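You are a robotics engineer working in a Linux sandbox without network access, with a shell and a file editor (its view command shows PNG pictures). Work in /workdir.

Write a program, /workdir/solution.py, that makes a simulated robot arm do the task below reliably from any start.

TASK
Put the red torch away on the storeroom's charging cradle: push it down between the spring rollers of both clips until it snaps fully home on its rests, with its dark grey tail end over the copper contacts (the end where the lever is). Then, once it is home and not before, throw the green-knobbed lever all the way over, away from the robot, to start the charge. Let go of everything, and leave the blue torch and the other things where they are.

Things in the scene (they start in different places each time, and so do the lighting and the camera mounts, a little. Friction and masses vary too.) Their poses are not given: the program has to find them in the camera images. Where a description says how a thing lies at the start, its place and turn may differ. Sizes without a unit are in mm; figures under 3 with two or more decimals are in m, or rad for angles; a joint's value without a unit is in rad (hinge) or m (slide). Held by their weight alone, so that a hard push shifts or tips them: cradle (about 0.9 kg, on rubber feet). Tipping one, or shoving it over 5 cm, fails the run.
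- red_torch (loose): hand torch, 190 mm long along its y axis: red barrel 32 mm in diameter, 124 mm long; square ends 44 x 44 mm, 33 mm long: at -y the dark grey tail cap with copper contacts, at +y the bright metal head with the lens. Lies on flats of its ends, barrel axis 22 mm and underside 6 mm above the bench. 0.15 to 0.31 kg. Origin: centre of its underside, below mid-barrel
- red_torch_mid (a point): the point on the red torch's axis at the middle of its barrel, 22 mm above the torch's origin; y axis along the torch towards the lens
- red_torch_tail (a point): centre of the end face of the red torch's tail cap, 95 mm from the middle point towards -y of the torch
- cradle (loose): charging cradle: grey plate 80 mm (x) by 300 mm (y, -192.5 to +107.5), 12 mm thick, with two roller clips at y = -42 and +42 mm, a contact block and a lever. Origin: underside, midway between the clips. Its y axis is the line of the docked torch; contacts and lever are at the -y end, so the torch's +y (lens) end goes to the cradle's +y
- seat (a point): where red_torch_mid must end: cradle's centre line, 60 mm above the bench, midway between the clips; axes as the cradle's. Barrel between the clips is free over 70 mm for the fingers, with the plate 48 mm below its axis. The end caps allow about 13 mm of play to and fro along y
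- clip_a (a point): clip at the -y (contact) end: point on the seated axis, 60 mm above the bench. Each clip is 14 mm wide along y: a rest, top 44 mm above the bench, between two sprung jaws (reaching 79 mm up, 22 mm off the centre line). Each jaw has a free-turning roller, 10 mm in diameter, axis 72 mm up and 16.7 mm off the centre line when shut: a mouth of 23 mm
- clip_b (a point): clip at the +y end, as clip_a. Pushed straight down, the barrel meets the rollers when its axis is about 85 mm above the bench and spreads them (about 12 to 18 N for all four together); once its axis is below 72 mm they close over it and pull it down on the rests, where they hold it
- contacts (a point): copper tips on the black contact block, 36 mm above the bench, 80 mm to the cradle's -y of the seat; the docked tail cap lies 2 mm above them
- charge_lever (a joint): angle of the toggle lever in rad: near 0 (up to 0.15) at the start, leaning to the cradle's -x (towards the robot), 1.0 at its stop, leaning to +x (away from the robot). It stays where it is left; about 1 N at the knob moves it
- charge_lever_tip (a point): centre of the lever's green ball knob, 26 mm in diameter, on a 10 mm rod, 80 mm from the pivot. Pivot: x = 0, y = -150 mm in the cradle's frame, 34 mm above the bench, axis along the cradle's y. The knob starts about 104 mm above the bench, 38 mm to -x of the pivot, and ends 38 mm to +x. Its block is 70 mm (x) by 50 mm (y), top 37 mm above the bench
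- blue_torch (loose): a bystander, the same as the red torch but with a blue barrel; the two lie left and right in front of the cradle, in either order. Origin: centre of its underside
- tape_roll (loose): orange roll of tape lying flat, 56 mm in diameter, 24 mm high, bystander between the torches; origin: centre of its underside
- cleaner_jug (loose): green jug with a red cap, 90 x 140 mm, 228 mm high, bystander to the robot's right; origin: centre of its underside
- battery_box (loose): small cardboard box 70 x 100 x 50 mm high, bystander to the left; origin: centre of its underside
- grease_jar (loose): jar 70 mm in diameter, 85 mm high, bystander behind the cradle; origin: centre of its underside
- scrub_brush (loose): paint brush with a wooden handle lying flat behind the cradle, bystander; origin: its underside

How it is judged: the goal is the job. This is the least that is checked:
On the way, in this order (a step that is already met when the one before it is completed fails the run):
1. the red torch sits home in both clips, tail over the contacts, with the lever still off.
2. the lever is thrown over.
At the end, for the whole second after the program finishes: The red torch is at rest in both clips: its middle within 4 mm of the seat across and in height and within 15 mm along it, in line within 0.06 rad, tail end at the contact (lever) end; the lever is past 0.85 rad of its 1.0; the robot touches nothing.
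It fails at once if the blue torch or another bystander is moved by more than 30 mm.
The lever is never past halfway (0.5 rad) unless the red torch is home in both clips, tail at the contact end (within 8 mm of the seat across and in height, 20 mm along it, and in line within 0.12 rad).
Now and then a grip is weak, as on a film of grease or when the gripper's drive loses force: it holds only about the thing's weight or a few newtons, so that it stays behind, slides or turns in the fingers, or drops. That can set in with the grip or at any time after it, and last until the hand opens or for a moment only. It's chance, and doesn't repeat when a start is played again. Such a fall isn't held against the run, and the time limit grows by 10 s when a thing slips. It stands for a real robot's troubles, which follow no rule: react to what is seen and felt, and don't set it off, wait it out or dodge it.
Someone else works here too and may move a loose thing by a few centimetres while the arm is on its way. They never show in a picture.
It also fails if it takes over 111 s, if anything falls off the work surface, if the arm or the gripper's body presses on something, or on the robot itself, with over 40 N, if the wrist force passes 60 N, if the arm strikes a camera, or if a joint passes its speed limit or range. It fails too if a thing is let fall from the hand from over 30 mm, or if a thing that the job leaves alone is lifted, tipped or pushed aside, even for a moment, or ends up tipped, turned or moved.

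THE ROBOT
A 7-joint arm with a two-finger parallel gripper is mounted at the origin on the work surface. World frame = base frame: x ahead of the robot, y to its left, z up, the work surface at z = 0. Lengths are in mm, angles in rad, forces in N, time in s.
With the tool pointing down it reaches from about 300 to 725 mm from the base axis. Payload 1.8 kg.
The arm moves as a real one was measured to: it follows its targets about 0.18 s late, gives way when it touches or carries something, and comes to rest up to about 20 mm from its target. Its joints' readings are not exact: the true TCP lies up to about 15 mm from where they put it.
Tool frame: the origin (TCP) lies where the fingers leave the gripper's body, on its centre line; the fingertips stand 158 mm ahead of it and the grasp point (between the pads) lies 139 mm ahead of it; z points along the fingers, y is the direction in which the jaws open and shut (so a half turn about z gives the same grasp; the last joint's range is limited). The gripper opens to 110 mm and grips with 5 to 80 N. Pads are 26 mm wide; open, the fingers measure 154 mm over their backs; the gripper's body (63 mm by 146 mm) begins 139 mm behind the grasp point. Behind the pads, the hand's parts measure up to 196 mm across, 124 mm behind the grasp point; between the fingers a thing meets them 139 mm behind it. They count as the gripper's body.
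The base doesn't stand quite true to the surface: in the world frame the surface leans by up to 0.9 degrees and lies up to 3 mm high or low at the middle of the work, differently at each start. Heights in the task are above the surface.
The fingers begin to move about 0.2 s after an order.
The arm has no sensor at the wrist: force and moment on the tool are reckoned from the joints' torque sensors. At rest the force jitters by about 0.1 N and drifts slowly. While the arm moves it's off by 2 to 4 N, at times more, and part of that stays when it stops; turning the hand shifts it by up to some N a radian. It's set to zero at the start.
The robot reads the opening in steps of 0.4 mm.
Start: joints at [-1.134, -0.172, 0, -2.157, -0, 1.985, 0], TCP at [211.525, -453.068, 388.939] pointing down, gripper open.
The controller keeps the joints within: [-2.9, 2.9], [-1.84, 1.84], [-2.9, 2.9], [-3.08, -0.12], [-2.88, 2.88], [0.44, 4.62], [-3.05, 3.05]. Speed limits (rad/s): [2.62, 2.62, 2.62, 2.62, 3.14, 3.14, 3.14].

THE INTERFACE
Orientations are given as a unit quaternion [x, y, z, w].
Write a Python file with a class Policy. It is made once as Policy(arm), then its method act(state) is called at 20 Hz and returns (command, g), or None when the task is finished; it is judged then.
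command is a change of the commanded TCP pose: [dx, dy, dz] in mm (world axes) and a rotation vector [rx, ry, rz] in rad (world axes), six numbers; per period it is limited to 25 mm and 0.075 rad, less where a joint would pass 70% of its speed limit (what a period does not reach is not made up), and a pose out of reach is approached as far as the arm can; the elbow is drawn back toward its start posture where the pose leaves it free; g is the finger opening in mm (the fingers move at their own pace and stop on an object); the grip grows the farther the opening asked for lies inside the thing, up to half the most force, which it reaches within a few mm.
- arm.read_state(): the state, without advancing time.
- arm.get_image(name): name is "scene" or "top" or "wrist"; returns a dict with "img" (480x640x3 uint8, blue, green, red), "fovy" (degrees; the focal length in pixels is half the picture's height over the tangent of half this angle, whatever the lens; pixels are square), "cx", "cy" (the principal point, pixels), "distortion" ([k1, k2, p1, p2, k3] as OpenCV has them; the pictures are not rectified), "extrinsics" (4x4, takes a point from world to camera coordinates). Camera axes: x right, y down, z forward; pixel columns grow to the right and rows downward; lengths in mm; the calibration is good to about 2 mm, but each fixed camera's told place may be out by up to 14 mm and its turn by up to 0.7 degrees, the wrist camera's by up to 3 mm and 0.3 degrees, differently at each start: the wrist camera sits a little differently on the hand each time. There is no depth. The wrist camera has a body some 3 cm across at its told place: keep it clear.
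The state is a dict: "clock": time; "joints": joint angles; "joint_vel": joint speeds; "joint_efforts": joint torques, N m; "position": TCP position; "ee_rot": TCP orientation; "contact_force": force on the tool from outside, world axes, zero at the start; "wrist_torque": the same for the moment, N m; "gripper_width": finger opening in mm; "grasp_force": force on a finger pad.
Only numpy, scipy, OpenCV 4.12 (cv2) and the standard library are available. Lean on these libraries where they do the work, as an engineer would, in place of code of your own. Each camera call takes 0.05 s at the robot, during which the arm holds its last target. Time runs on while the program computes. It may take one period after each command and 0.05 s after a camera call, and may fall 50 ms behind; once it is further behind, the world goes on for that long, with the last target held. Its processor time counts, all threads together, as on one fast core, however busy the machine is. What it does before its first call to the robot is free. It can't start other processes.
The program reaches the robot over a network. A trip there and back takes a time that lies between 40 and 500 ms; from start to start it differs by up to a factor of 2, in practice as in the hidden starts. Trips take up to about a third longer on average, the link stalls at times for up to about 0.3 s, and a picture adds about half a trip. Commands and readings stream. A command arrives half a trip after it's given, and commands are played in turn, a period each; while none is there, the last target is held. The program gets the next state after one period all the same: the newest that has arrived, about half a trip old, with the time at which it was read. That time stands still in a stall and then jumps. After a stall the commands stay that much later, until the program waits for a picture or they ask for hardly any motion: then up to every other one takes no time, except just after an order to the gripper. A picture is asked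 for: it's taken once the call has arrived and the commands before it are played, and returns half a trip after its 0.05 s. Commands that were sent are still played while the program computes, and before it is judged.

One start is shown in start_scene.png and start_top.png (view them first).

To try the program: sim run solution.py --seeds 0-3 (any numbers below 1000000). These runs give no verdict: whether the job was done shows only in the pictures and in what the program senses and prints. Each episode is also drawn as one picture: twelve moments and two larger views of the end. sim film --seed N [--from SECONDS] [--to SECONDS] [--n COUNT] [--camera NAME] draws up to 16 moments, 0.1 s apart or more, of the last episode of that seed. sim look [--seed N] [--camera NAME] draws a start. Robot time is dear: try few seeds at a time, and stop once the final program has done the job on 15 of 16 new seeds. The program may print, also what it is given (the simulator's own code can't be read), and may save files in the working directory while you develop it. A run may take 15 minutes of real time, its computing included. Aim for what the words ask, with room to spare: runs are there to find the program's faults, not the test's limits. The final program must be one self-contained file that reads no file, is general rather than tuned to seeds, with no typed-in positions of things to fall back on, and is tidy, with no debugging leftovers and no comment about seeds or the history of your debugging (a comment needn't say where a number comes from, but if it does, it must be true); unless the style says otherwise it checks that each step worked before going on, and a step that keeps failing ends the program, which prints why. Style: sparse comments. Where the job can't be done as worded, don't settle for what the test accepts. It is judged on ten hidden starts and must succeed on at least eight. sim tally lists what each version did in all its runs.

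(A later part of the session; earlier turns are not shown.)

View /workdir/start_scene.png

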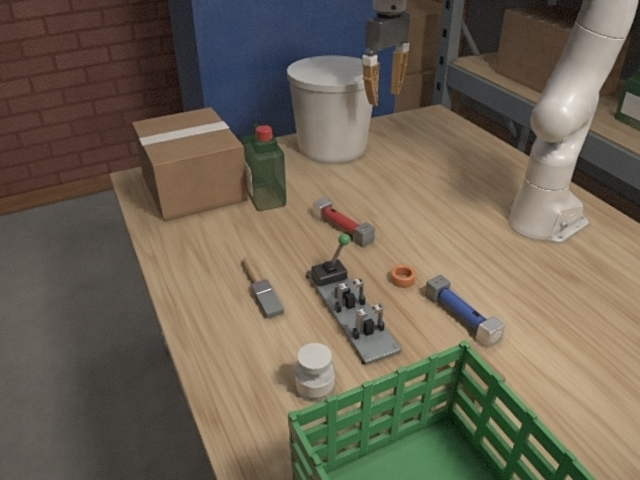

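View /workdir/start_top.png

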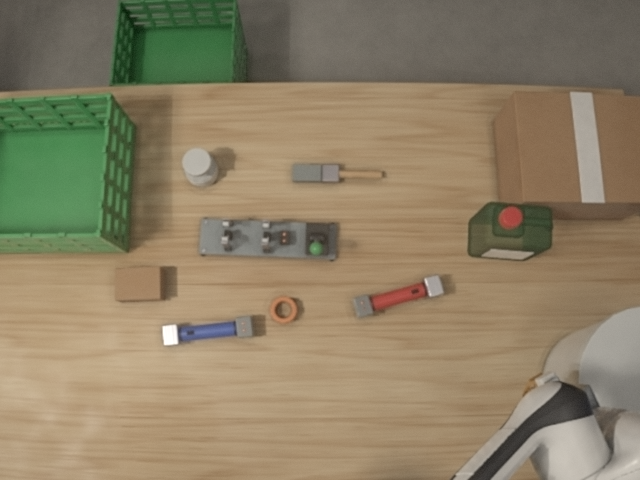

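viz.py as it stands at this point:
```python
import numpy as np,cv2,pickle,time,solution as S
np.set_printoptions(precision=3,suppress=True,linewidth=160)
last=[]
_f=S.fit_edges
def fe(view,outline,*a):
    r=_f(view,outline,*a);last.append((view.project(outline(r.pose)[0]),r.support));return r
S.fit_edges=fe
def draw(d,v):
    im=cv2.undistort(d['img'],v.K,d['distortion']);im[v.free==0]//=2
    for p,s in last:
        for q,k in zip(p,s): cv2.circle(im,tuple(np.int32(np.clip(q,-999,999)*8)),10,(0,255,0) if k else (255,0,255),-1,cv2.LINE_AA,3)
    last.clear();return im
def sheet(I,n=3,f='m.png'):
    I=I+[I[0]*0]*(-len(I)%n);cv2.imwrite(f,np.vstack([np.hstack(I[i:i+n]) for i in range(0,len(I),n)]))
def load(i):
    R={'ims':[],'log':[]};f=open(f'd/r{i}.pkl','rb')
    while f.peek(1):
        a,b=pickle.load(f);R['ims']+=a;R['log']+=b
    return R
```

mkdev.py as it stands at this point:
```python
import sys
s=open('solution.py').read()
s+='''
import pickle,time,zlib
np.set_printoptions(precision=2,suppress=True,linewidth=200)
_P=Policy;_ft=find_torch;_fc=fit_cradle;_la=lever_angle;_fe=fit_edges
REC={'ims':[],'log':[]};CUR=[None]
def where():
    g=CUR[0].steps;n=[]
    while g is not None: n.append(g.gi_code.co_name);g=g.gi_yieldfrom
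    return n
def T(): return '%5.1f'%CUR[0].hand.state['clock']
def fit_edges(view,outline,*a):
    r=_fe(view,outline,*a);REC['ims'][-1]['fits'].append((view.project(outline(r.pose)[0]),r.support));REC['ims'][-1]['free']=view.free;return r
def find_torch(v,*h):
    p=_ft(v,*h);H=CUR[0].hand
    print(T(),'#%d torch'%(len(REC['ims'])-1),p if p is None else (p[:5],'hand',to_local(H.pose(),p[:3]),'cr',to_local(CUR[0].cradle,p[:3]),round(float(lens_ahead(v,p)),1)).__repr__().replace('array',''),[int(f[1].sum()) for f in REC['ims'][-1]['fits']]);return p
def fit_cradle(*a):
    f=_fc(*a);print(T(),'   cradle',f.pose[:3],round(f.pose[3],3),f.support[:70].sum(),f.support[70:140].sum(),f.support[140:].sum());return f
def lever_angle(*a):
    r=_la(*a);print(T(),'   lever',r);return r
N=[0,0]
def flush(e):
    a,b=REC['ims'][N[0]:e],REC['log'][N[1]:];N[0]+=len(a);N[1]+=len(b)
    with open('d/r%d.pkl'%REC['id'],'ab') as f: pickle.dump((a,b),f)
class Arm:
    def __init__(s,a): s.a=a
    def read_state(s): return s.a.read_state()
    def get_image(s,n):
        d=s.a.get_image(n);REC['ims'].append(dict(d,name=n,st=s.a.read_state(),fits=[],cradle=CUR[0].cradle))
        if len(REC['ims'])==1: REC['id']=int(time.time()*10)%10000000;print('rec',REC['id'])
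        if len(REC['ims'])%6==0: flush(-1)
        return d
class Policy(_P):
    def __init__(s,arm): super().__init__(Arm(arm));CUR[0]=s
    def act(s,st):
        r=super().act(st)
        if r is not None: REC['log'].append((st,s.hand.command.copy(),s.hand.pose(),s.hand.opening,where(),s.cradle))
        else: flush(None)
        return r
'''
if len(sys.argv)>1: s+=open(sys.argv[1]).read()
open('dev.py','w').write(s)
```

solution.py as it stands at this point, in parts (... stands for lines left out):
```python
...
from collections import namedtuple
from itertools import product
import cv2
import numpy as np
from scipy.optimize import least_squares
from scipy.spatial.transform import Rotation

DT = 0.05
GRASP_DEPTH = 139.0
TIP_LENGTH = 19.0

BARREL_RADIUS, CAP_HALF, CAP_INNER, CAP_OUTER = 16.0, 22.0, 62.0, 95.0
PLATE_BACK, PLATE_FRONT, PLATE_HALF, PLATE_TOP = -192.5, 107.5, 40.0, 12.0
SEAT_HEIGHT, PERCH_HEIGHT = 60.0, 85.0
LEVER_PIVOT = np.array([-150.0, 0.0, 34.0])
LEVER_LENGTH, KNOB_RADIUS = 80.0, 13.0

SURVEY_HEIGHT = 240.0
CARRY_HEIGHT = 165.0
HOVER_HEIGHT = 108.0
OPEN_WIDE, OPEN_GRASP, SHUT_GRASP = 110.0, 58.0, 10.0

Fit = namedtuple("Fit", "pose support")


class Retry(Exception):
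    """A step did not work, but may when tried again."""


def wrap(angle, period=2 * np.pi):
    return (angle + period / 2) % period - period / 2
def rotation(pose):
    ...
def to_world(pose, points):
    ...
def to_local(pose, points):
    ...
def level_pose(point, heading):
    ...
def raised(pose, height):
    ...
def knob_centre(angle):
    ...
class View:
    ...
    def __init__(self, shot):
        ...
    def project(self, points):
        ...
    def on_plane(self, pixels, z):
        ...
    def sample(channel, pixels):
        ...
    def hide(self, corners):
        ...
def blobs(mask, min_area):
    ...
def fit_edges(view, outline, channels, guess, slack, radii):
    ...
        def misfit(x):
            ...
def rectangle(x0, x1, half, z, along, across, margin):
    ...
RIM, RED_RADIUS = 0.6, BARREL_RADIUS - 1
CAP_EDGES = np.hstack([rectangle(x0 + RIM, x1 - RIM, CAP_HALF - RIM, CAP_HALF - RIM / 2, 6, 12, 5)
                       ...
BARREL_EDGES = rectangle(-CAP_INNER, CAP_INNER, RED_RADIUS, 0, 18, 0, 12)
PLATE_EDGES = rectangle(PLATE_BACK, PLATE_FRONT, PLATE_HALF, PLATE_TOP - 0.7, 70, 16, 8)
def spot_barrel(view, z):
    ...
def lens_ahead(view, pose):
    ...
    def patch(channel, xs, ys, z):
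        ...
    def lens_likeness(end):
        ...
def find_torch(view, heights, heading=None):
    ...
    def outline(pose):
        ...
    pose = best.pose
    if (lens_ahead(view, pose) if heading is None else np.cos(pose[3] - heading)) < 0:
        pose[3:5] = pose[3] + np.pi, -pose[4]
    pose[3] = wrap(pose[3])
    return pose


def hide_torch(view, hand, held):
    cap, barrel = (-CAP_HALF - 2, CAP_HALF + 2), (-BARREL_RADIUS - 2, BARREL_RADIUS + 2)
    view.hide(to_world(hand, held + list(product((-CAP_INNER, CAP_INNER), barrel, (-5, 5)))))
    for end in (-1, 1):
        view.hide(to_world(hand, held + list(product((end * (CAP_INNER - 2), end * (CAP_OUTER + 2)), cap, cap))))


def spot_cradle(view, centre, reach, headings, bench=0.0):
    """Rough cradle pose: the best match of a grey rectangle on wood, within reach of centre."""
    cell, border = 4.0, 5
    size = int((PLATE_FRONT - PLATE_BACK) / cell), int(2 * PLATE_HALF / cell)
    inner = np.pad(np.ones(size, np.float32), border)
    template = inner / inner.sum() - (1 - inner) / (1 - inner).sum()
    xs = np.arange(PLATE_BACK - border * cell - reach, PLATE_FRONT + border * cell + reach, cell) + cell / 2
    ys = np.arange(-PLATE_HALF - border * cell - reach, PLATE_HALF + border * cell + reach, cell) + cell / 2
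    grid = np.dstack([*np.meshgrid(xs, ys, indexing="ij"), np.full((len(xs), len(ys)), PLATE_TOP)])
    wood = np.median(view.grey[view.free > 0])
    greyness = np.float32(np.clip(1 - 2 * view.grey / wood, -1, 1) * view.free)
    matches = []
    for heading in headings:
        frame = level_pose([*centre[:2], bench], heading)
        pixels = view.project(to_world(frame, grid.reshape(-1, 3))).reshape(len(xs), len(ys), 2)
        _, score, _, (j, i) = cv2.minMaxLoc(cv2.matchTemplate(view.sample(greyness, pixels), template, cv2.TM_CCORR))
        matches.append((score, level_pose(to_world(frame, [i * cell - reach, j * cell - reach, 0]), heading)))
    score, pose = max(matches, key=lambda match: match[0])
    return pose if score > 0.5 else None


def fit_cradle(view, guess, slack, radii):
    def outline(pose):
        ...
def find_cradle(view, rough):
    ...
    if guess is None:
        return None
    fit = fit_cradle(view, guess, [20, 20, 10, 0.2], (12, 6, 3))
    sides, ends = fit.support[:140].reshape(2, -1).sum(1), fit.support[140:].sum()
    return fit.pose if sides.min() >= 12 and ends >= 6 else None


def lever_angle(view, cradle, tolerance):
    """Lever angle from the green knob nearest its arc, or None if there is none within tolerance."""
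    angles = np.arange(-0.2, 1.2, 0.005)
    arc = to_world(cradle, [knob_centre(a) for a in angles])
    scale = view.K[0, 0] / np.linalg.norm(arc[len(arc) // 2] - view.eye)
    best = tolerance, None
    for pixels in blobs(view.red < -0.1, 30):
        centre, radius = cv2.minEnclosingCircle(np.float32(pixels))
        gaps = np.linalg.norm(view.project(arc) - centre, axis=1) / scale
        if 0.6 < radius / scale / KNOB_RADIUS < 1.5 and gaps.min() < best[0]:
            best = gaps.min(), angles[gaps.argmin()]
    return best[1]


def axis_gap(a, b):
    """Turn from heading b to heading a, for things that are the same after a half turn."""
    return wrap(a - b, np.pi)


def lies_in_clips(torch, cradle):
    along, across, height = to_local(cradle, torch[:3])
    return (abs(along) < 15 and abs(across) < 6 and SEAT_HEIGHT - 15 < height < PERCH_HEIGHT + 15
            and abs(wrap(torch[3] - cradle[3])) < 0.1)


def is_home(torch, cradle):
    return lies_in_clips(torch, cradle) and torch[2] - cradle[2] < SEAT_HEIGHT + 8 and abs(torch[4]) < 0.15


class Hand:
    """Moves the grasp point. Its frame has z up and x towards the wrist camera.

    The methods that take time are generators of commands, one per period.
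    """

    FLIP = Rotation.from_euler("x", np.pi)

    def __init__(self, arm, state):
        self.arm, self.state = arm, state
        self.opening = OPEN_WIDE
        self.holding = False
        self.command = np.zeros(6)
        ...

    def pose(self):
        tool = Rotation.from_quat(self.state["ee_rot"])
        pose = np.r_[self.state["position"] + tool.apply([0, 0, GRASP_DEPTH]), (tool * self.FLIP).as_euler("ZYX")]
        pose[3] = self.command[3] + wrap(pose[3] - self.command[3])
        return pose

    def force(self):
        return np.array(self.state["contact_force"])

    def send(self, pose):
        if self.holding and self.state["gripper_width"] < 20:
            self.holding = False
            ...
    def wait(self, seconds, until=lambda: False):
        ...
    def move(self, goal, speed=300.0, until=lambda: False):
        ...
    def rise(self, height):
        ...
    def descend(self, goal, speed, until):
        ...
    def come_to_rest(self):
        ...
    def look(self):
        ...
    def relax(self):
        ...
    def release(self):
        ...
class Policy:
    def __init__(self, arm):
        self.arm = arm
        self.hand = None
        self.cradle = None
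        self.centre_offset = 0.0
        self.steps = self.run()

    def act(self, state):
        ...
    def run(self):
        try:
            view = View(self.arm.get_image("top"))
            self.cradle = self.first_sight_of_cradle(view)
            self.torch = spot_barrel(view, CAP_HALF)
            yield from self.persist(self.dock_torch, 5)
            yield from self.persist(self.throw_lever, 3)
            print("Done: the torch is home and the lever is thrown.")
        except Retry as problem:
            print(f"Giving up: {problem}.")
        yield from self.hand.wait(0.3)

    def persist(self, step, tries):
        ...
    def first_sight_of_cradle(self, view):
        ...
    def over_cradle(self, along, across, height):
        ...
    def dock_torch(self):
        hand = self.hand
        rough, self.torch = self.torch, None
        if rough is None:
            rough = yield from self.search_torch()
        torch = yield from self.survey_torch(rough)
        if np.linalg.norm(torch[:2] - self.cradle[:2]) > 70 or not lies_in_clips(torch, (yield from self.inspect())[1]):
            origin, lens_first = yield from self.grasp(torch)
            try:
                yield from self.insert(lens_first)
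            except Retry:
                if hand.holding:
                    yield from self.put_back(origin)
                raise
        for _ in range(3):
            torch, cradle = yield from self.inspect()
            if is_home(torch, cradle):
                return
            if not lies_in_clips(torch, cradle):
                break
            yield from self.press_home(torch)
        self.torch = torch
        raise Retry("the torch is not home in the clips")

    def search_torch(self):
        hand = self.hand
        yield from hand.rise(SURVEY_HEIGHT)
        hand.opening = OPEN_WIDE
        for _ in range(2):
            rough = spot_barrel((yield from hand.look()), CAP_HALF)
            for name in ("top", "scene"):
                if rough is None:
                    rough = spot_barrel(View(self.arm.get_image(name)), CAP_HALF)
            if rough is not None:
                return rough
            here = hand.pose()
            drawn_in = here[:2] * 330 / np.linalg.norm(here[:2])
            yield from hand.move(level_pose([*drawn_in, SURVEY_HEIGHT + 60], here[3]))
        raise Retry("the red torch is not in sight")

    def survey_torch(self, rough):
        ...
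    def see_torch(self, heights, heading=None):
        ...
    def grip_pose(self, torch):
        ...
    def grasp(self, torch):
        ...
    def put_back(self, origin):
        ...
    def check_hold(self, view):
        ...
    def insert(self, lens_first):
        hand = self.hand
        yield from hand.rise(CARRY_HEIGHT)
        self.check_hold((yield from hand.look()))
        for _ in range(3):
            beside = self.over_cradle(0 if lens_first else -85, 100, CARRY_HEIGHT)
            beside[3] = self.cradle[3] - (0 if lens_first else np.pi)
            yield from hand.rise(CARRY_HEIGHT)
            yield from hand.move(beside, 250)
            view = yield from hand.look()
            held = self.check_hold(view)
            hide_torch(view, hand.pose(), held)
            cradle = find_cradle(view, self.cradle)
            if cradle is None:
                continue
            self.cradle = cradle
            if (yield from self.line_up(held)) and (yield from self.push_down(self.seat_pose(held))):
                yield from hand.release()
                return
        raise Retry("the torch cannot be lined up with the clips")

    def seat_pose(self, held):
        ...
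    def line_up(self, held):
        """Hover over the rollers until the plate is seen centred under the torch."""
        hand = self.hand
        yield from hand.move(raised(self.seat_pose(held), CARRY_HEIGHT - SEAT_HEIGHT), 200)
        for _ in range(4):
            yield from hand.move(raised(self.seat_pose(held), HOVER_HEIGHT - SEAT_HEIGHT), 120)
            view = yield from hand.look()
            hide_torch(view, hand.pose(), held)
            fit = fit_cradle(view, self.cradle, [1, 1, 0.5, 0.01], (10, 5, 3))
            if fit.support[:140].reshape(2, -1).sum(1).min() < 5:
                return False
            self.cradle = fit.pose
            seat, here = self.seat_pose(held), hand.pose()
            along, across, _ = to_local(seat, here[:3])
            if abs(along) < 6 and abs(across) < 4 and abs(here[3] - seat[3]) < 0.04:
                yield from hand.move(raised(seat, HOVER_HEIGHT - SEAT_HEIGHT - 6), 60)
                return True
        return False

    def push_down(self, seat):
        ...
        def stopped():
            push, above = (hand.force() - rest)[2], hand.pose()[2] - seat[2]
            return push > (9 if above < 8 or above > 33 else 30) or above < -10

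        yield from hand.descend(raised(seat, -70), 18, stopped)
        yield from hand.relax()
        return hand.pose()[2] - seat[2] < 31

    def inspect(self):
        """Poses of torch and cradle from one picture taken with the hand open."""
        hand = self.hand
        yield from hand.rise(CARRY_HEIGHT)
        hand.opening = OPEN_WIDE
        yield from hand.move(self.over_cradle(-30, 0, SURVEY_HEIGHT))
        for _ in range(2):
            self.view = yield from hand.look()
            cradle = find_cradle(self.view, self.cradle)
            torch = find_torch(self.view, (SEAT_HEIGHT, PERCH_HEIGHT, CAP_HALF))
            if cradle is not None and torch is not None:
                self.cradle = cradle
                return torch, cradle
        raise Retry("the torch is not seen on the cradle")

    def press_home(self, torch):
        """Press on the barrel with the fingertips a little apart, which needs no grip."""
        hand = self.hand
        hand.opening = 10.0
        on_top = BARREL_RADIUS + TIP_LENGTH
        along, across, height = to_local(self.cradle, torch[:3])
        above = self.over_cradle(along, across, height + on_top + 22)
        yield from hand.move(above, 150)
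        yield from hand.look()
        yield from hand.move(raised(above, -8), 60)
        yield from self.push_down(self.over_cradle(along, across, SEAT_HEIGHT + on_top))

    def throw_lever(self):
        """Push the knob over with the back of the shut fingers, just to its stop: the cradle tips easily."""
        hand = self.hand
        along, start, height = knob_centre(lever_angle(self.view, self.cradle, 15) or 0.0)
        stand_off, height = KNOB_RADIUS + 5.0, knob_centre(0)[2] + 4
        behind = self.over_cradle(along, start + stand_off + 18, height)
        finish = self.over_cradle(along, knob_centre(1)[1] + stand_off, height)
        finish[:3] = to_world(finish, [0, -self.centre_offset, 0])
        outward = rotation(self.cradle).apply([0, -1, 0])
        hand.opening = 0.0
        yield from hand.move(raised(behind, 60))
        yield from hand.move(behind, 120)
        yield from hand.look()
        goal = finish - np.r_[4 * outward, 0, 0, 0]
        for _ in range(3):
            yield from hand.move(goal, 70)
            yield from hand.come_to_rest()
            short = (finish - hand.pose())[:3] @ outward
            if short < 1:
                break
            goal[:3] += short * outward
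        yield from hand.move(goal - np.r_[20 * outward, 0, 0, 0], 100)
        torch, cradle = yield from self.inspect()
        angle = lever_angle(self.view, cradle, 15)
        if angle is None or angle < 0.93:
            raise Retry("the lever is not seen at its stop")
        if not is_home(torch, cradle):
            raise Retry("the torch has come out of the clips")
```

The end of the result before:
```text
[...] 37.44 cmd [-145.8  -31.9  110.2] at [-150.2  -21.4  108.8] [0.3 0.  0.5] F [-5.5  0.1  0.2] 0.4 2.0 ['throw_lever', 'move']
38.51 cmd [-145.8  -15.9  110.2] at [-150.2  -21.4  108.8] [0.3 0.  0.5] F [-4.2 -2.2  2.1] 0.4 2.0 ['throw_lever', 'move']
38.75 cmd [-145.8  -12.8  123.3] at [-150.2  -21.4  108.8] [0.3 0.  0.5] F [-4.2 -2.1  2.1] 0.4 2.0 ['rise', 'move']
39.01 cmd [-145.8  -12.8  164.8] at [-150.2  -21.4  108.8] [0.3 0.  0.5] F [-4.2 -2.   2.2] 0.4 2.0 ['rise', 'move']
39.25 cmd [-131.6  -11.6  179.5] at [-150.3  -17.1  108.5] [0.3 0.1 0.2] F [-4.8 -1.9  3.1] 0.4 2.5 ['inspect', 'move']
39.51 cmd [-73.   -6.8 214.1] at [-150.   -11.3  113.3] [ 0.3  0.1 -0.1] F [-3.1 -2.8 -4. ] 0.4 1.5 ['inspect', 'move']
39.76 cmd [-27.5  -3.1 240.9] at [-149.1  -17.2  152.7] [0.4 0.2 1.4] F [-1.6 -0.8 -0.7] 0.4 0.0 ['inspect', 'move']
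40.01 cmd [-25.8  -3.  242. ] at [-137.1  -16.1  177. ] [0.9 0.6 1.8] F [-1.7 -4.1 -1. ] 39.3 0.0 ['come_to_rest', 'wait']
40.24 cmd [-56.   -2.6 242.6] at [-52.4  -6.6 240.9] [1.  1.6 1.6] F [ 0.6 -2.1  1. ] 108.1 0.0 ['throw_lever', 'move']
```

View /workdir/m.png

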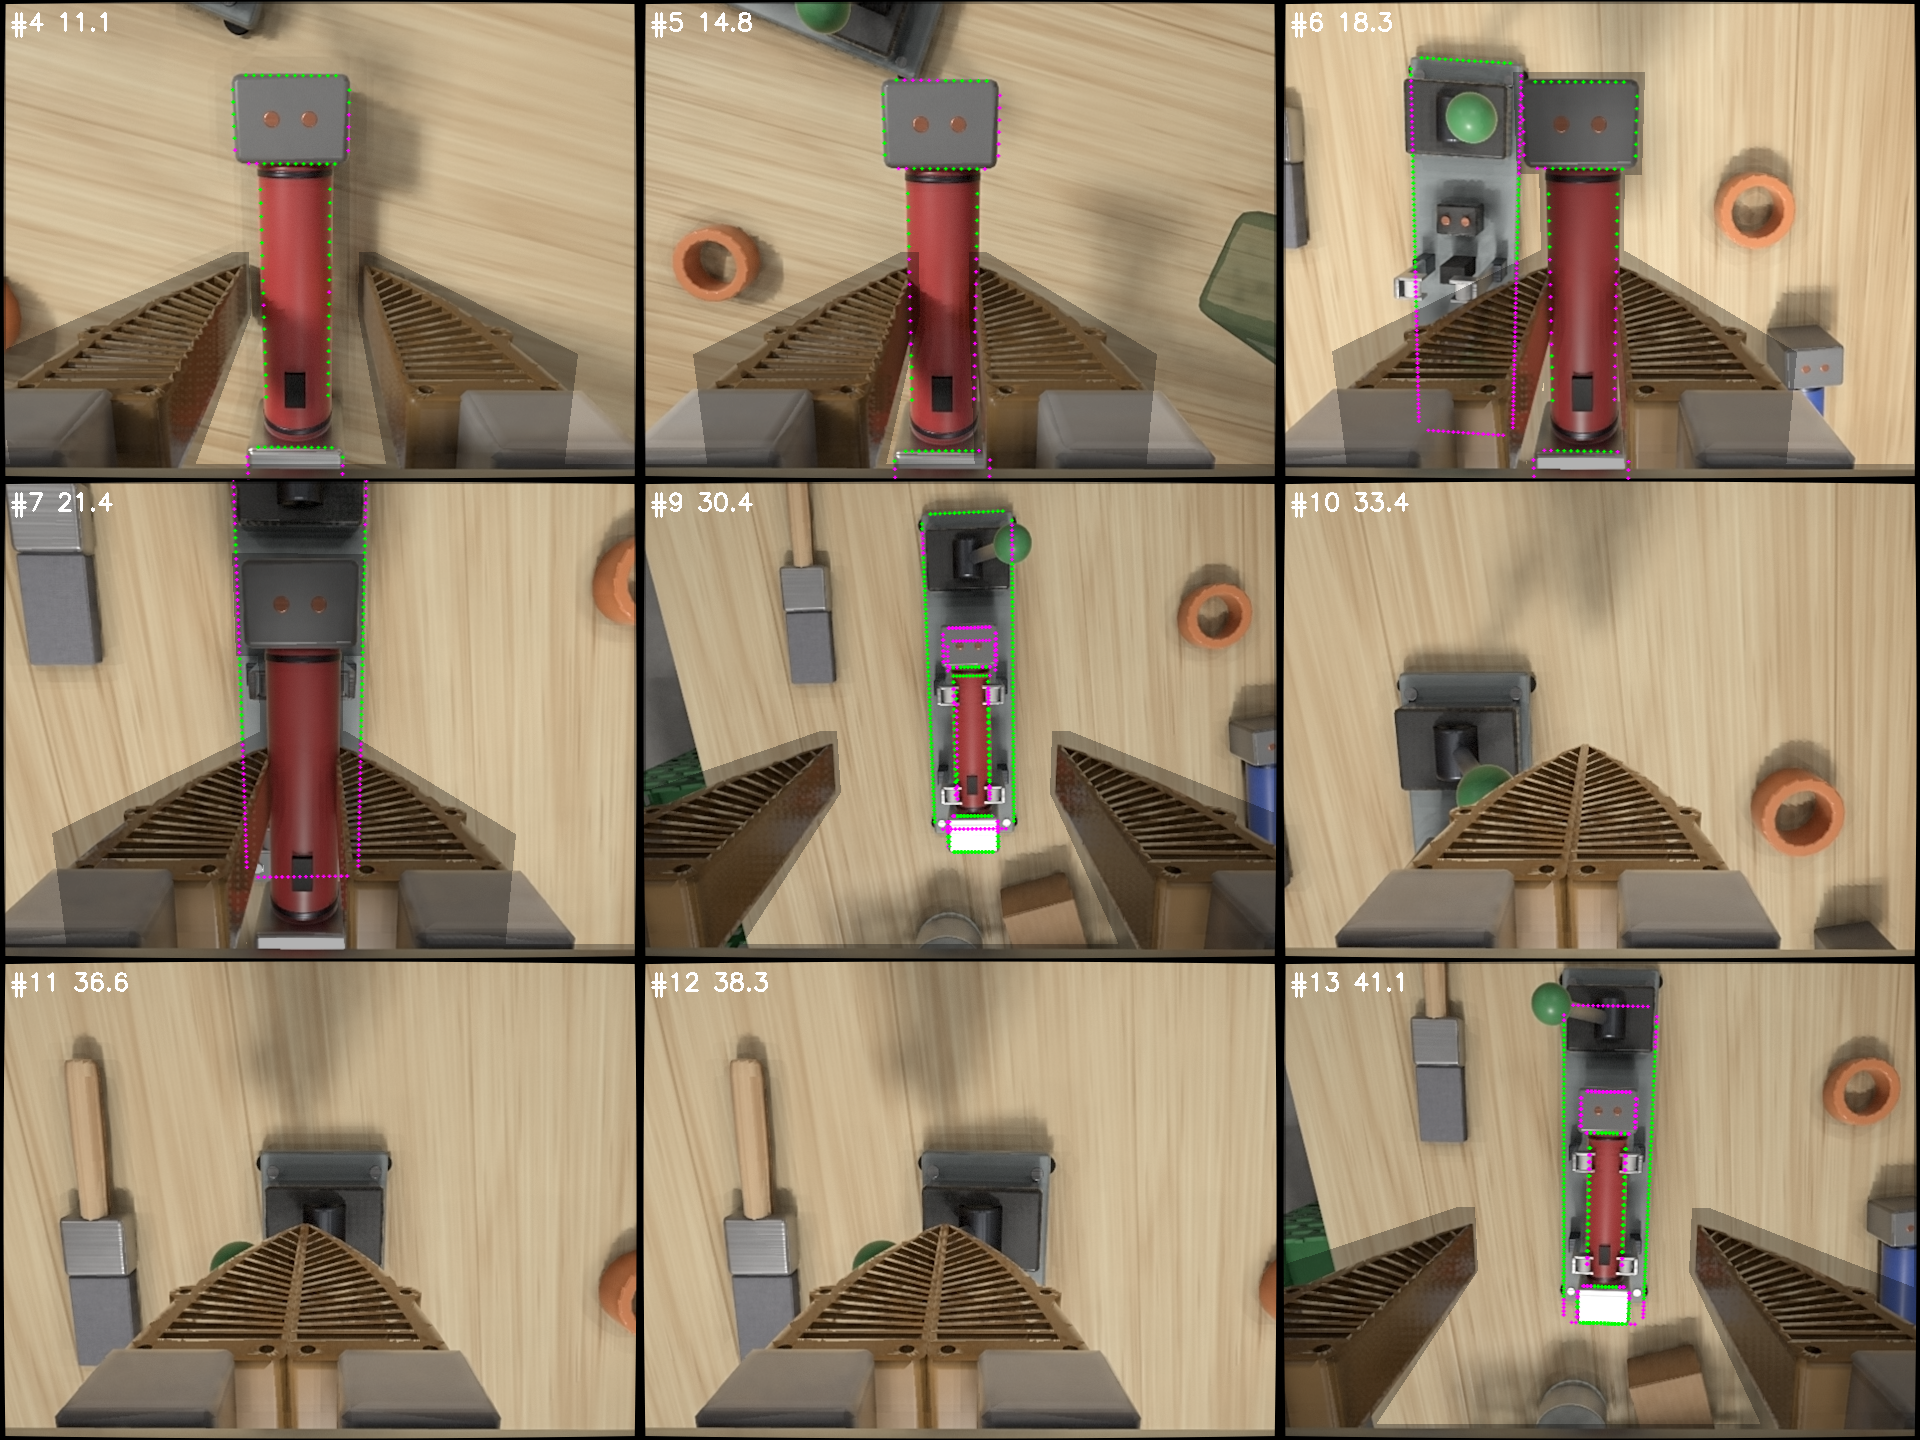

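```bash
cd /workdir; python3 - <<'E'
s=open('solution.py').read()
def rep(a,b):
    global s
    assert s.count(a)==1,a
    s=s.replace(a,b)
def cut(a,b,new):
    global s
    i=s.index(a);j=s.index(b,i) if b else len(s)
    s=s[:i]+new+s[j:]
cut("def hide_torch","def spot_cradle",'''def hide_torch(view, torch):
    cap, barrel = (-CAP_HALF - 3, CAP_HALF + 3), (-BARREL_RADIUS - 2, BARREL_RADIUS + 2)
    view.hide(to_world(torch, list(product((-CAP_INNER, CAP_INNER), barrel, (-5, 5)))))
    for end in (-1, 1):
        view.hide(to_world(torch, list(product((end * (CAP_INNER - 3), end * (CAP_OUTER + 5)), cap, cap))))


''')
rep("SEAT_HEIGHT, PERCH_HEIGHT = 60.0, 85.0\n","SEAT_HEIGHT, PERCH_HEIGHT = 60.0, 85.0\nCLIP_OFFSET, ROLLER_HEIGHT = 42.0, 72.0\n")
cut("def lies_in_clips","class Hand",'''def lies_in_clips(torch, cradle):
    """True whether the torch is seated or only perched on the rollers."""
    along, across, height = to_local(cradle, torch[:3])
    return (abs(along) < 20 and abs(across) < 12 and SEAT_HEIGHT - 20 < height < PERCH_HEIGHT + 15
            and abs(wrap(torch[3] - cradle[3])) < 0.12)


def clip_mouths(view, cradle):
    """Width of red showing at each clip, as a share of the width between the clips."""
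    def widths(xs):
        points = to_world(cradle, list(product(xs, np.arange(-25, 25, 0.25), [ROLLER_HEIGHT])))
        return (view.sample(view.red, view.project(points).reshape(len(xs), -1, 2)) > 0.15).sum(1)

    barrel = max(np.median(widths(np.arange(-20, 15))), 1)
    return [widths(np.arange(-7, 8) + side * CLIP_OFFSET).min() / barrel for side in (-1, 1)]


''')
open('solution.py','w').write(s)
E
cat > t3.py <<'E'
from viz import *
R=load(2192449);Z=[]
for i in (9,13,17,22):
    d=R['ims'][i];v=S.View(d);t=S.find_torch(v,(60,85));S.hide_torch(v,t);c=S.find_cradle(v,R['ims'][9]['cradle'])
    if c is None: print('none');c=R['ims'][9]['cradle']
    print(c,S.to_local(c,t[:3]),S.lever_angle(v,c,15),S.clip_mouths(v,c))
    xs=np.arange(-70,70,.25);pts=S.to_world(c,list(S.product(xs,np.arange(-30,30,.25),[72])));px=v.project(pts).reshape(len(xs),-1,2)
    im=cv2.undistort(d['img'],v.K,d['distortion']);r=v.sample(v.red,px)
    Z+=[v.sample(im,px),cv2.cvtColor(np.uint8(np.clip(r*400,0,255)),cv2.COLOR_GRAY2BGR)]
    print(((r>.15).sum(1)/4)[::8].round())
sheet(Z,8)
E
python3 t3.py
```

View /workdir/m.png

```text
[706.318  71.148  -4.426   1.451   0.      0.   ] [ 3.333  0.88  54.853] 0.07500000000000023 [np.float64(0.6440677966101694), np.float64(0.3559322033898305)]
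[ 0.  0.  0.  0.  0. 24. 27. 27. 28. 29. 28. 28. 21. 19. 23. 24. 24. 24. 23. 20. 20. 29. 30. 30. 30. 29. 30. 30. 30. 29. 29. 29. 30. 30. 30. 30. 30. 30. 30.
 30. 30. 30. 30. 30. 30. 30. 30. 30. 29. 30. 30. 26. 22. 21. 20. 18. 10. 12. 16. 18. 19. 22. 21. 16. 16. 18. 15. 16. 22.  5.]
[705.687  71.309  -5.037   1.45    0.      0.   ] [ 3.704  0.904 55.082] 0.9900000000000011 [np.float64(0.6551724137931034), np.float64(0.3620689655172414)]
[ 0.  0.  0.  0.  0. 22. 27. 24. 28. 29. 29. 28. 24. 19. 23. 24. 24. 24. 23. 21. 20. 28. 29. 29. 29. 29. 29. 29. 29. 29. 29. 29. 29. 29. 29. 29. 29. 29. 30.
 30. 30. 30. 30. 30. 30. 30. 30. 30. 30. 30. 30. 28. 22. 21. 21. 20. 11. 11. 16. 18. 18. 20. 20. 16. 15. 20. 16. 15. 20. 15.]
none
[705.97   75.562  -1.755   1.451   0.      0.   ] [-1.848  0.222 54.623] 0.9950000000000012 [np.float64(0.6551724137931034), np.float64(0.35344827586206895)]
[ 0.  0. 14. 26. 24. 25. 28. 28. 28. 27. 19. 21. 24. 24. 24. 24. 22. 19. 28. 29. 29. 29. 29. 29. 29. 29. 29. 29. 29. 29. 29. 29. 29. 29. 29. 29. 29. 29. 29.
 29. 29. 29. 29. 29. 29. 29. 30. 30. 29. 23. 21. 20. 20. 12. 11. 16. 18. 20. 23. 22. 18. 19. 20. 17. 15. 22. 12.  0.  0.  0.]
none
[705.97   75.562  -1.755   1.451   0.      0.   ] [-0.657  0.397 51.306] 0.9900000000000011 [np.float64(0.6637931034482759), np.float64(0.3620689655172414)]
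[ 0.  0.  0. 26. 27. 27. 28. 29. 28. 27. 20. 20. 23. 23. 23. 23. 22. 19. 26. 29. 29. 29. 29. 29. 29. 29. 29. 29. 29. 29. 29. 29. 29. 29. 29. 29. 29. 29. 29.
 29. 29. 29. 29. 29. 30. 30. 30. 30. 30. 23. 22. 21. 21. 12. 11. 15. 18. 20. 23. 23. 18. 19. 22. 17. 14. 20.  0.  0.  0.  0.]
```

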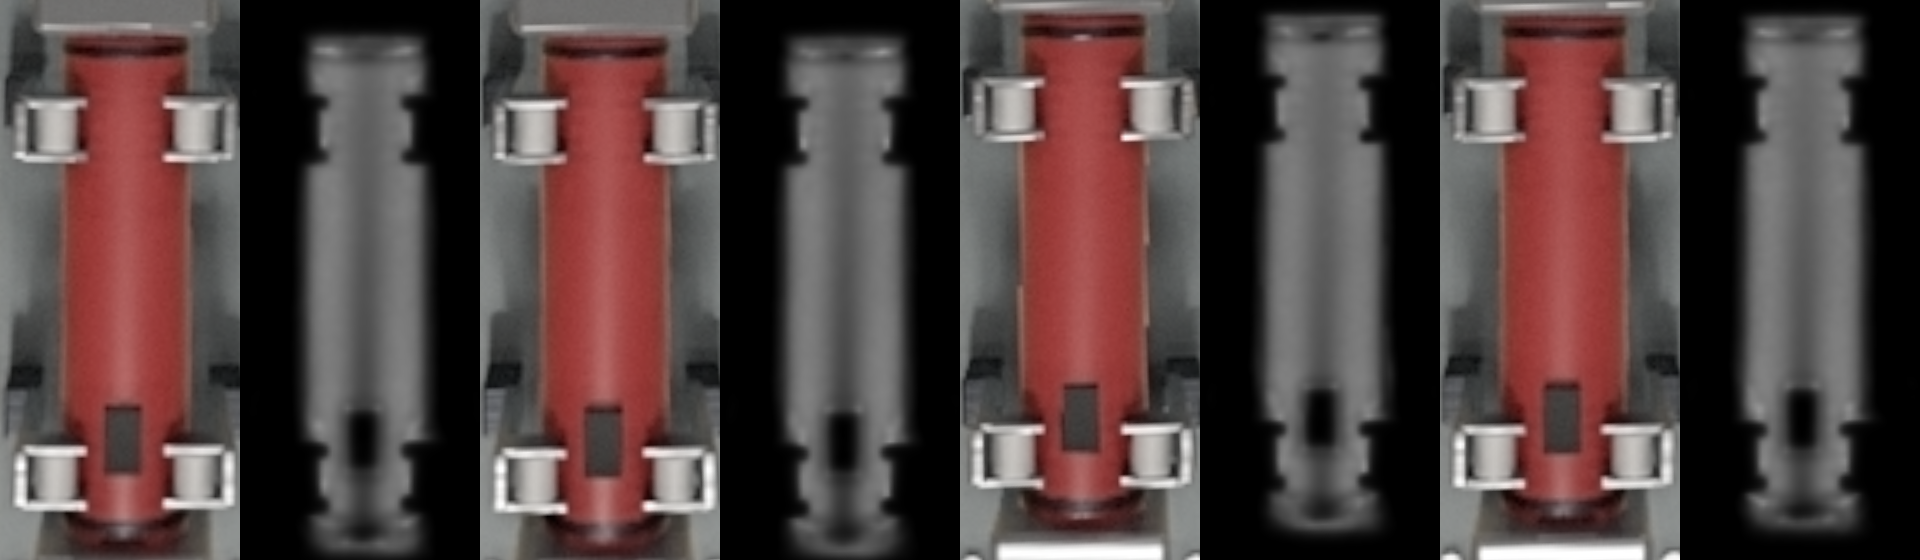

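```bash
cd /workdir; cat > ed.py <<'E'
s=open('solution.py').read()
def rep(a,b):
    global s
    assert s.count(a)==1,a
    s=s.replace(a,b)
def cut(a,b,new):
    global s
    i=s.index(a);j=s.index(b,i) if b else len(s)
    s=s[:i]+new+s[j:]
def save(): open('solution.py','w').write(s)
E
python3 - <<'E'
from ed import *
cut("def clip_mouths","class Hand",'''def rollers_shut(view, cradle):
    """True if at both clips the rollers are seen closed over the barrel, narrowing its red."""
    def widths(xs):
        points = to_world(cradle, list(product(xs, np.arange(-25, 25, 0.25), [ROLLER_HEIGHT])))
        red = view.sample(view.red, view.project(points).reshape(len(xs), -1, 2)) > 0.15
        return (red.shape[1] - red.argmax(1) - red[:, ::-1].argmax(1)) * red.any(1)

    barrel = max(np.median(widths(np.arange(-20, 21))), 1)
    shares = np.array([widths(np.arange(-10, 11) + side * CLIP_OFFSET) / barrel for side in (-1, 1)])
    return ((shares > 0.5) & (shares < 0.87)).sum(1).min() >= 8


def is_home(sight):
    return (lies_in_clips(sight.torch, sight.cradle) and rollers_shut(sight.view, sight.cradle)
            and sight.torch[2] - sight.cradle[2] < ROLLER_HEIGHT)


''')
rep('Fit = namedtuple("Fit", "pose support")\n','Fit = namedtuple("Fit", "pose support")\nSight = namedtuple("Sight", "view torch cradle")\n')
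rep('''        self.cradle = None
        self.centre''','''        self.cradle = None
        self.torch = None
        self.centre''')
rep('''            yield from self.persist(self.dock_torch, 5)
            yield from self.persist(self.throw_lever, 3)
''','''            sight = yield from self.persist(self.dock_torch, 4)
            yield from self.throw_lever(sight)
''')
rep("if np.linalg.norm(torch[:2] - self.cradle[:2]) > 70 or not lies_in_clips(torch, (yield from self.inspect())[1]):","if not lies_in_clips(torch, self.cradle):")
cut("        for _ in range(3):\n            torch, cradle = yield from self.inspect()","    def search_torch",'''        for presses_left in (2, 1, 0):
            sight = yield from self.inspect()
            if is_home(sight):
                return sight
            if not presses_left or not lies_in_clips(sight.torch, sight.cradle):
                break
            print("The torch is not yet under the rollers: pressing it home.")
            yield from self.press_home(sight.torch)
        self.torch = sight.torch
        raise Retry("the torch is not home in the clips")

''')
rep('''            held = self.check_hold(view)
            hide_torch(view, hand.pose(), held)
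''','''            held = self.check_hold(view)
            hide_torch(view, hand.carried(held))
''')
rep("hide_torch(view, hand.pose(), held)","hide_torch(view, hand.carried(held))")
rep('''    def force(self):''','''    def carried(self, offset):
        pose = self.pose()
        return np.r_[to_world(pose, offset), pose[3:]]

    def force(self):''')
rep('''            self.cradle = fit.pose
''','''            shift = to_local(self.cradle, fit.pose[:3]) * [0, 1, 0]
            self.cradle = level_pose(to_world(self.cradle, shift), fit.pose[3])
''')
rep('''                yield from hand.move(raised(seat, HOVER_HEIGHT - SEAT_HEIGHT - 6), 60)
''','')
rep("(9 if above < 8 or","(9 if above < 10 or")
cut("    def inspect","    def press_home",'''    def inspect(self):
        """Torch and cradle in one picture, taken with the hand open."""
        hand = self.hand
        yield from hand.rise(CARRY_HEIGHT)
        hand.opening = OPEN_WIDE
        for _ in range(3):
            yield from hand.move(self.over_cradle(-50, 0, SURVEY_HEIGHT))
            view = yield from hand.look()
            torch = find_torch(view, (SEAT_HEIGHT, PERCH_HEIGHT, CAP_HALF))
            if torch is None:
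                continue
            hide_torch(view, torch)
            cradle = find_cradle(view, self.cradle)
            if cradle is not None:
                self.cradle = cradle
                return Sight(view, torch, cradle)
        raise Retry("the torch is not seen on the cradle")

''')
cut("    def throw_lever",None,'''    def throw_lever(self, sight):
        angle, further = lever_angle(sight.view, sight.cradle), 0.0
        for _ in range(3):
            yield from self.push_knob(angle or 0.0, further)
            sight = yield from self.inspect()
            if not is_home(sight):
                raise Retry("the torch is no longer seen home in the clips")
            angle = lever_angle(sight.view, sight.cradle)
            if angle is not None and angle > 0.94:
                return
            print("The lever is not seen at its stop.")
            further += 4.0
        raise Retry("the lever will not go over")

    def push_knob(self, angle, further):
        """Push with the back of the shut fingers, and only just to the stop: the cradle tips easily."""
        hand = self.hand
        along, end, height = knob_centre(1.0) + [0, 0, 4]
        stand_off = KNOB_RADIUS + 5.0
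        behind = self.over_cradle(along, knob_centre(angle)[1] + stand_off + 20, height)
        finish = self.over_cradle(along, end + stand_off - further, height)
        finish[:3] = to_world(finish, [0, -self.centre_offset, 0])
        outward = np.r_[rotation(self.cradle).apply([0, -1, 0]), 0, 0, 0]
        hand.opening = 0.0
        yield from hand.move(raised(behind, 60))
        yield from hand.move(behind, 120)
        yield from hand.look()
        goal = finish
        for _ in range(4):
            yield from hand.move(goal, 70)
            yield from hand.come_to_rest()
            short = (finish - hand.pose()) @ outward
            if short < 1.5:
                break
            goal = goal + min(short, 10) * outward
        yield from hand.move(finish - 20 * outward, 100)
''')
rep('''def lever_angle(view, cradle, tolerance):
    """Lever angle from the green knob nearest its arc, or None if there is none within tolerance."""''','''def lever_angle(view, cradle):
    """Lever angle from the green knob nearest its arc, or None if there is none close to it."""''')
rep("best = tolerance, None","best = 15.0, None")
save()
s=open('mkdev.py').read()
s=s.replace("round(float(lens_ahead(v,p)),1)","len(h)<2 and round(float(lens_ahead(v,p)),1)").replace("def lever_angle(*a):","_rs=rollers_shut\ndef rollers_shut(*a):\n    r=_rs(*a);print(T(),'   shut',r);return r\ndef lever_angle(*a):")
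open('mkdev.py','w').write(s)
E
python3 mkdev.py; sim run dev.py --seeds 3-6
```

```text
seed 3: ran (106.03 s, 1.81 s of it while the program computed)
  peaks (forces smoothed over 0.04 s; joint_speed as a share of its limit): {'wrist_N': 25.56, 'joint_speed': 0.39}; upsets: ['red_torch was moved 25 mm at 2.3 s']
  printed:
    rec 2194598
      3.9 #1 torch (([ 528.48, -100.23,   19.09,    0.18,   -0.01]), 'hand', ([  -4.98,   13.18, -198.7 ]), 'cr', ([-262.18,  136.69,   19.09]), False) [94, 93, 97]
      6.0 #2 torch (([528.89, -96.92,  21.33,   0.18,  -0.03]), 'hand', ([ -0.25,   4.32, -65.24]), 'cr', ([-258.85,  136.57,   21.33]), False) [82]
      8.8 #3 torch (([529.09, -95.49,  21.35,   0.18,  -0.05]), 'hand', ([ 0.81,  2.17, -6.49]), 'cr', ([-257.42,  136.5 ,   21.35]), False) [61]
     12.2 #4 torch (([ 533.14, -100.08,  150.99,    0.18,   -0.02]), 'hand', ([-0.03,  0.92, -5.89]), 'cr', ([-261.63,  132.06,  150.99]), False) [38]
     14.9 #5 torch (([581.75, 166.81, 158.4 ,   1.46,  -0.08]), 'hand', ([ 2.68,  1.26, -6.01]), 'cr', ([  8.48, 106.9 , 158.4 ]), False) [36]
     14.9    cradle [694.16 146.34   8.85] 1.51 34 33 16
     17.7    cradle [695.21 146.56   0.74] 1.509 29 14 1
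     26.8 #8 torch (([694.71, 143.39,  88.21,   1.56,  -0.34]), 'hand', ([  51.09,   15.07, -167.15]), 'cr', ([-2.91,  0.3 , 79.36]), 2.0) [50, 48, 49]
     26.8    cradle [695.57 141.31   1.29] 1.504 70 42 14
     26.8    shut True
    The torch is not yet under the rollers: pressing it home.
     37.0 #11 torch (([694.54, 142.51,  81.06,   1.55,  -0.3 ]), 'hand', ([  48.32,   13.92, -160.66]), 'cr', ([ 1.13,  1.1 , 79.77]), 2.0) [48, 48, 50]
     37.0    cradle [695.3  141.12   0.35] 1.504 70 49 14
     37.0    shut True
    The torch is not yet under the rollers: pressing it home.
     46.9 #14 torch (([694.5 , 142.54,  81.87,   1.55,  -0.31]), 'hand', ([  48.96,   14.03, -158.81]), 'cr', ([ 1.37,  0.9 , 81.53]), 2.1) [49, 50, 50]
     46.9    cradle [695.3  140.46  -0.52] 1.505 70 47 14
     46.9    shut True
    Trying again: the torch is not home in the clips.
     48.5 #15 torch (([694.95, 145.65,  60.64,   1.51,  -0.23]), 'hand', ([  -3.53,   -5.9 , -156.7 ]), 'cr', ([ 5.16,  0.69, 61.16]), False) [51, 31, 29]
     50.0 #16 torch (([694.41, 141.24,  74.13,   1.55,  -0.26]), 'hand', ([  54.2 ,    6.92, -162.75]), 'cr', ([ 0.72,  0.94, 74.65]), 2.1) [50, 48, 50]
     50.0    cradle [695.29 142.05   0.77] 1.502 70 50 16
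     50.0    shut True
    The torch is not yet under the rollers: pressing it home.
     59.2 #19 torch (([695.36, 141.97,  75.71,   1.49,  -0.25]), 'hand', ([  48.42,   13.29, -165.4 ]), 'cr', ([-0.08, -0.07, 74.94]), 2.0) [48, 51, 46]
     59.2    cradle [695.26 140.75   0.2 ] 1.504 70 60 14
     59.2    shut True
    The torch is not yet under the rollers: pressing it home.
     68.7 #22 torch (([694.62, 142.66,  82.44,   1.55,  -0.32]), 'hand', ([  50.18,   14.3 , -158.37]), 'cr', ([ 1.87,  0.77, 82.23]), 2.1) [46, 47, 46]
     68.7    cradle [695.2  140.68   0.02] 1.506 70 47 14
     68.7    shut True
    Trying again: the torch is not home in the clips.
     70.3 #23 torch (([694.99, 145.76,  59.87,   1.51,  -0.23]), 'hand', ([  -2.85,   -5.73, -157.45]), 'cr', ([ 5.05,  0.54, 59.85]), False) [49, 32, 30]
     71.8 #24 torch (([694.42, 141.17,  72.77,   1.55,  -0.25]), 'hand', ([  54.26,    6.95, -164.73]), 'cr', ([ 0.44,  0.81, 72.75]), 2.0) [48, 50, 50]
     71.8    cradle [695.25 140.97  -0.99] 1.503 70 43 14
     71.8    shut True
    The torch is not yet under the rollers: pressing it home.
     81.0 #27 torch (([694.53, 142.48,  80.79,   1.55,  -0.31]), 'hand', ([  50.01,   14.04, -158.33]), 'cr', ([ 1.45,  0.82, 81.78]), 2.1) [46, 47, 47]
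     81.0    cradle [695.25 140.65  -0.24] 1.506 70 47 14
     81.0    shut True
    The torch is not yet under the rollers: pressing it home.
     90.8 #30 torch (([694.42, 142.34,  79.79,   1.55,  -0.3 ]), 'hand', ([  50.23,   14.58, -160.52]), 'cr', ([ 1.63,  0.93, 80.03]), 2.1) [44, 45, 44]
     90.8    cradle [695.26 140.8   -0.02] 1.505 70 48 14
     90.8    shut True
    Trying again: the torch is not home in the clips.
     92.3 #31 torch (([695.01, 145.1 ,  60.82,   1.51,  -0.21]), 'hand', ([  -3.04,   -6.  , -156.46]), 'cr', ([ 4.27,  0.53, 60.84]), False) [45, 33, 30]
     93.9 #32 torch (([694.67, 140.69,  68.72,   1.5 ,  -0.21]), 'hand', ([  53.77,    6.82, -168.69]), 'cr', ([-0.15,  0.57, 68.73]), 2.0) [50, 55, 52]
     93.9    cradle [695.21 140.77  -1.54] 1.504 70 54 14
     93.9    shut True
     93.9    lever 0.07500000000000023
    103.9 #36 torch (([694.16, 143.32,  84.34,   1.56,  -0.33]), 'hand', ([  44.87,    8.92, -154.73]), 'cr', ([ 2.47,  1.22, 85.87]), 2.0) [42, 43, 43]
    103.9    cradle [695.26 140.55  -0.  ] 1.505 67 47 14
    103.9    shut True
    Giving up: the torch is no longer seen home in the clips.
seed 4: ran (48.52 s, 0.45 s of it while the program computed)
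  peaks (forces smoothed over 0.04 s; joint_speed as a share of its limit): {'wrist_N': 24.61, 'joint_speed': 0.49}
  printed:
    rec 2194602
      3.5 #1 torch (([ 550.  , -181.16,   22.59,   -2.89,   -0.03]), 'hand', ([   5.61,  -29.2 , -194.5 ]), 'cr', ([-304.56,    6.  ,   22.59]), False) [103, 103, 103]
      5.6 #2 torch (([ 550.34, -177.67,   23.8 ,   -2.88,   -0.01]), 'hand', ([  1.08,   2.98, -64.65]), 'cr', ([-301.06,    5.96,   23.8 ]), False) [87]
      8.2 #3 torch (([ 550.71, -176.23,   24.4 ,   -2.88,    0.  ]), 'hand', ([ 0.97,  4.15, -7.58]), 'cr', ([-299.59,    5.72,   24.4 ]), False) [74]
    Trying again: the grip on the barrel is not firm.
     12.5 #4 torch (([ 550.5 , -182.08,   23.59,   -2.89,   -0.02]), 'hand', ([  -9.74,    6.69, -194.3 ]), 'cr', ([-305.43,    5.42,   23.59]), False) [103, 103, 103]
     14.5 #5 torch (([ 550.59, -178.8 ,   24.11,   -2.88,   -0.01]), 'hand', ([  8.49,  -3.07, -65.49]), 'cr', ([-302.16,    5.61,   24.11]), False) [85]
     17.1 #6 torch (([ 551.17, -177.14,   24.65,   -2.88,    0.01]), 'hand', ([ 1.06,  1.39, -6.15]), 'cr', ([-300.45,    5.18,   24.65]), False) [78]
     20.3 #7 torch (([ 556.04, -178.22,  153.81,    0.26,   -0.03]), 'hand', ([-0.01,  0.48, -4.43]), 'cr', ([-301.11,    0.24,  153.81]), False) [51]
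     23.4 #8 torch (([475.2 ,  42.91, 160.69,  -1.63,  -0.02]), 'hand', ([ 0.24,  0.43, -3.88]), 'cr', ([-87.86, 100.04, 160.69]), False) [50]
     23.4    cradle [597.77 111.94   6.59] 1.461 24 32 16
     26.2    cradle [600.12 111.92   1.05] 1.458 37 20 0
     27.5    cradle [600.19 111.68   0.23] 1.454 17 23 0
     28.8    cradle [600.23 111.67  -0.04] 1.455 16 37 0
     37.0 #13 torch (([601.11, 109.5 ,  53.48,   1.45,  -0.03]), 'hand', ([ -53.05,  -20.91, -196.06]), 'cr', ([-2.05, -1.13, 46.89]), 1.5) [64, 64, 64]
     37.0    cradle [601.21 106.79  -0.08] 1.451 66 60 18
     37.0    shut True
     37.0    lever 0.09000000000000025
     46.5 #17 torch (([601.06, 111.25,  50.42,   1.45,  -0.06]), 'hand', ([ -44.38,  -12.22, -189.38]), 'cr', ([ 4.41,  0.68, 50.49]), 1.6) [64, 64, 52]
     46.5    cradle [600.84 107.31  -0.51] 1.451 58 69 18
     46.5    shut True
     46.5    lever 0.985000000000001
    Done: the torch is home and the lever is thrown.
seed 5: ran (42.28 s, 0.47 s of it while the program computed)
  peaks (forces smoothed over 0.04 s; joint_speed as a share of its limit): {'wrist_N': 24.52, 'joint_speed': 0.33}
  printed:
    rec 2194601
      5.1 #1 torch (([519.35, 113.74,  22.57,   2.83,   0.02]), 'hand', ([  17.68,   -4.48, -195.62]), 'cr', ([-16.26, 173.93,  22.57]), False) [96, 96, 96]
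      7.5 #2 torch (([517.59, 117.17,  21.25,   2.84,   0.  ]), 'hand', ([ -4.42,   1.16, -67.47]), 'cr', ([-12.58, 175.07,  21.25]), False) [97]
     10.4 #3 torch (([510.2 , 120.43,  25.42,   2.85,  -0.06]), 'hand', ([-9.16,  1.57, -3.01]), 'cr', ([ -8.08, 181.78,  25.42]), False) [45]
     14.1 #4 torch (([520.13, 116.22, 155.57,  -0.32,  -0.05]), 'hand', ([ 4.01, -0.02, -2.77]), 'cr', ([-13.96, 172.73, 155.57]), False) [61]
     16.6 #5 torch (([599.37,  53.69, 160.68,  -1.38,  -0.02]), 'hand', ([ 4.01, -0.16, -3.41]), 'cr', ([-89.29, 105.55, 160.68]), False) [53]
     16.6    cradle [698.82 148.71  -0.51] 1.717 25 34 16
     19.8    cradle [698.31 148.66  -0.57] 1.71 20 29 0
     29.1 #8 torch (([697.35, 152.58,  39.79,   1.7 ,  -0.17]), 'hand', ([ -51.77,  -16.43, -205.57]), 'cr', ([ 4.04,  0.41, 40.31]), 2.0) [64, 64, 64]
     29.1    cradle [699.3  144.09  -6.83] 1.71 65 62 16
     29.1    shut True
     29.1    lever -0.01999999999999985
     40.1 #12 torch (([697.21, 151.01,  44.69,   1.71,  -0.12]), 'hand', ([ -50.5 ,  -13.25, -188.49]), 'cr', ([ 7.14,  1.12, 51.52]), 2.1) [65, 67, 67]
     40.1    cradle [699.15 144.68  -5.92] 1.71 58 69 16
     40.1    shut True
     40.1    lever 0.9900000000000011
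    Done: the torch is home and the lever is thrown.
seed 6: ran (41.44 s, 0.38 s of it while the program computed)
  peaks (forces smoothed over 0.04 s; joint_speed as a share of its limit): {'wrist_N': 22.45, 'joint_speed': 0.32}
  printed:
    rec 2194601
      3.6 #1 torch (([ 517.87, -144.58,   27.24,    1.35,   -0.  ]), 'hand', ([   8.15,   15.22, -190.5 ]), 'cr', ([-277.21,  186.55,   27.24]), False) [108, 108, 108]
      5.6 #2 torch (([ 517.49, -141.21,   27.7 ,    1.36,    0.01]), 'hand', ([ -2.5 ,  -3.47, -65.71]), 'cr', ([-273.82,  186.33,   27.7 ]), False) [100]
      8.3 #3 torch (([ 517.27, -139.94,   28.02,    1.36,    0.03]), 'hand', ([-2.2 , -1.03, -7.08]), 'cr', ([-272.53,  186.33,   28.02]), False) [84]
     11.6 #4 torch (([ 520.3 , -143.71,  148.16,   -1.79,   -0.03]), 'hand', ([-1.96, -0.84, -8.61]), 'cr', ([-276.77,  184.  ,  148.16]), False) [57]
     13.9 #5 torch (([567.13,  63.31, 155.92,  -1.41,  -0.01]), 'hand', ([-3.45, -0.48, -8.21]), 'cr', ([-81.03, 101.93, 155.92]), False) [59]
     13.9    cradle [662.51 155.15  11.09] 1.747 22 30 16
     16.7    cradle [665.14 155.18   6.46] 1.744 21 22 0
     18.2    cradle [665.16 155.62   6.68] 1.742 20 40 0
     19.6    cradle [665.09 155.61   6.65] 1.743 20 41 0
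     28.5 #10 torch (([665.81, 150.6 ,  56.18,   1.74,  -0.06]), 'hand', ([ -51.71,  -11.44, -202.89]), 'cr', ([-5.06,  0.14, 45.09]), 1.7) [64, 64, 64]
     28.5    cradle [665.63 151.65   5.84] 1.744 69 63 18
     28.5    shut True
     28.5    lever 0.1400000000000003
     39.4 #15 torch (([665.23, 150.43,  57.25,   1.74,  -0.05]), 'hand', ([ -39.13,  -13.81, -189.44]), 'cr', ([-1.13,  0.61, 51.41]), 1.8) [66, 65, 65]
     39.4    cradle [665.2  151.78   6.08] 1.743 60 67 18
     39.4    shut True
     39.4    lever 0.9900000000000011
    Done: the torch is home and the lever is thrown.
seed 3 drawn, picture: /workdir/pics/film_9_3.png
seed 4 drawn, picture: /workdir/pics/film_9_4.png
seed 5 drawn, picture: /workdir/pics/film_9_5.png
seed 6 drawn, picture: /workdir/pics/film_9_6.png
4 run
```

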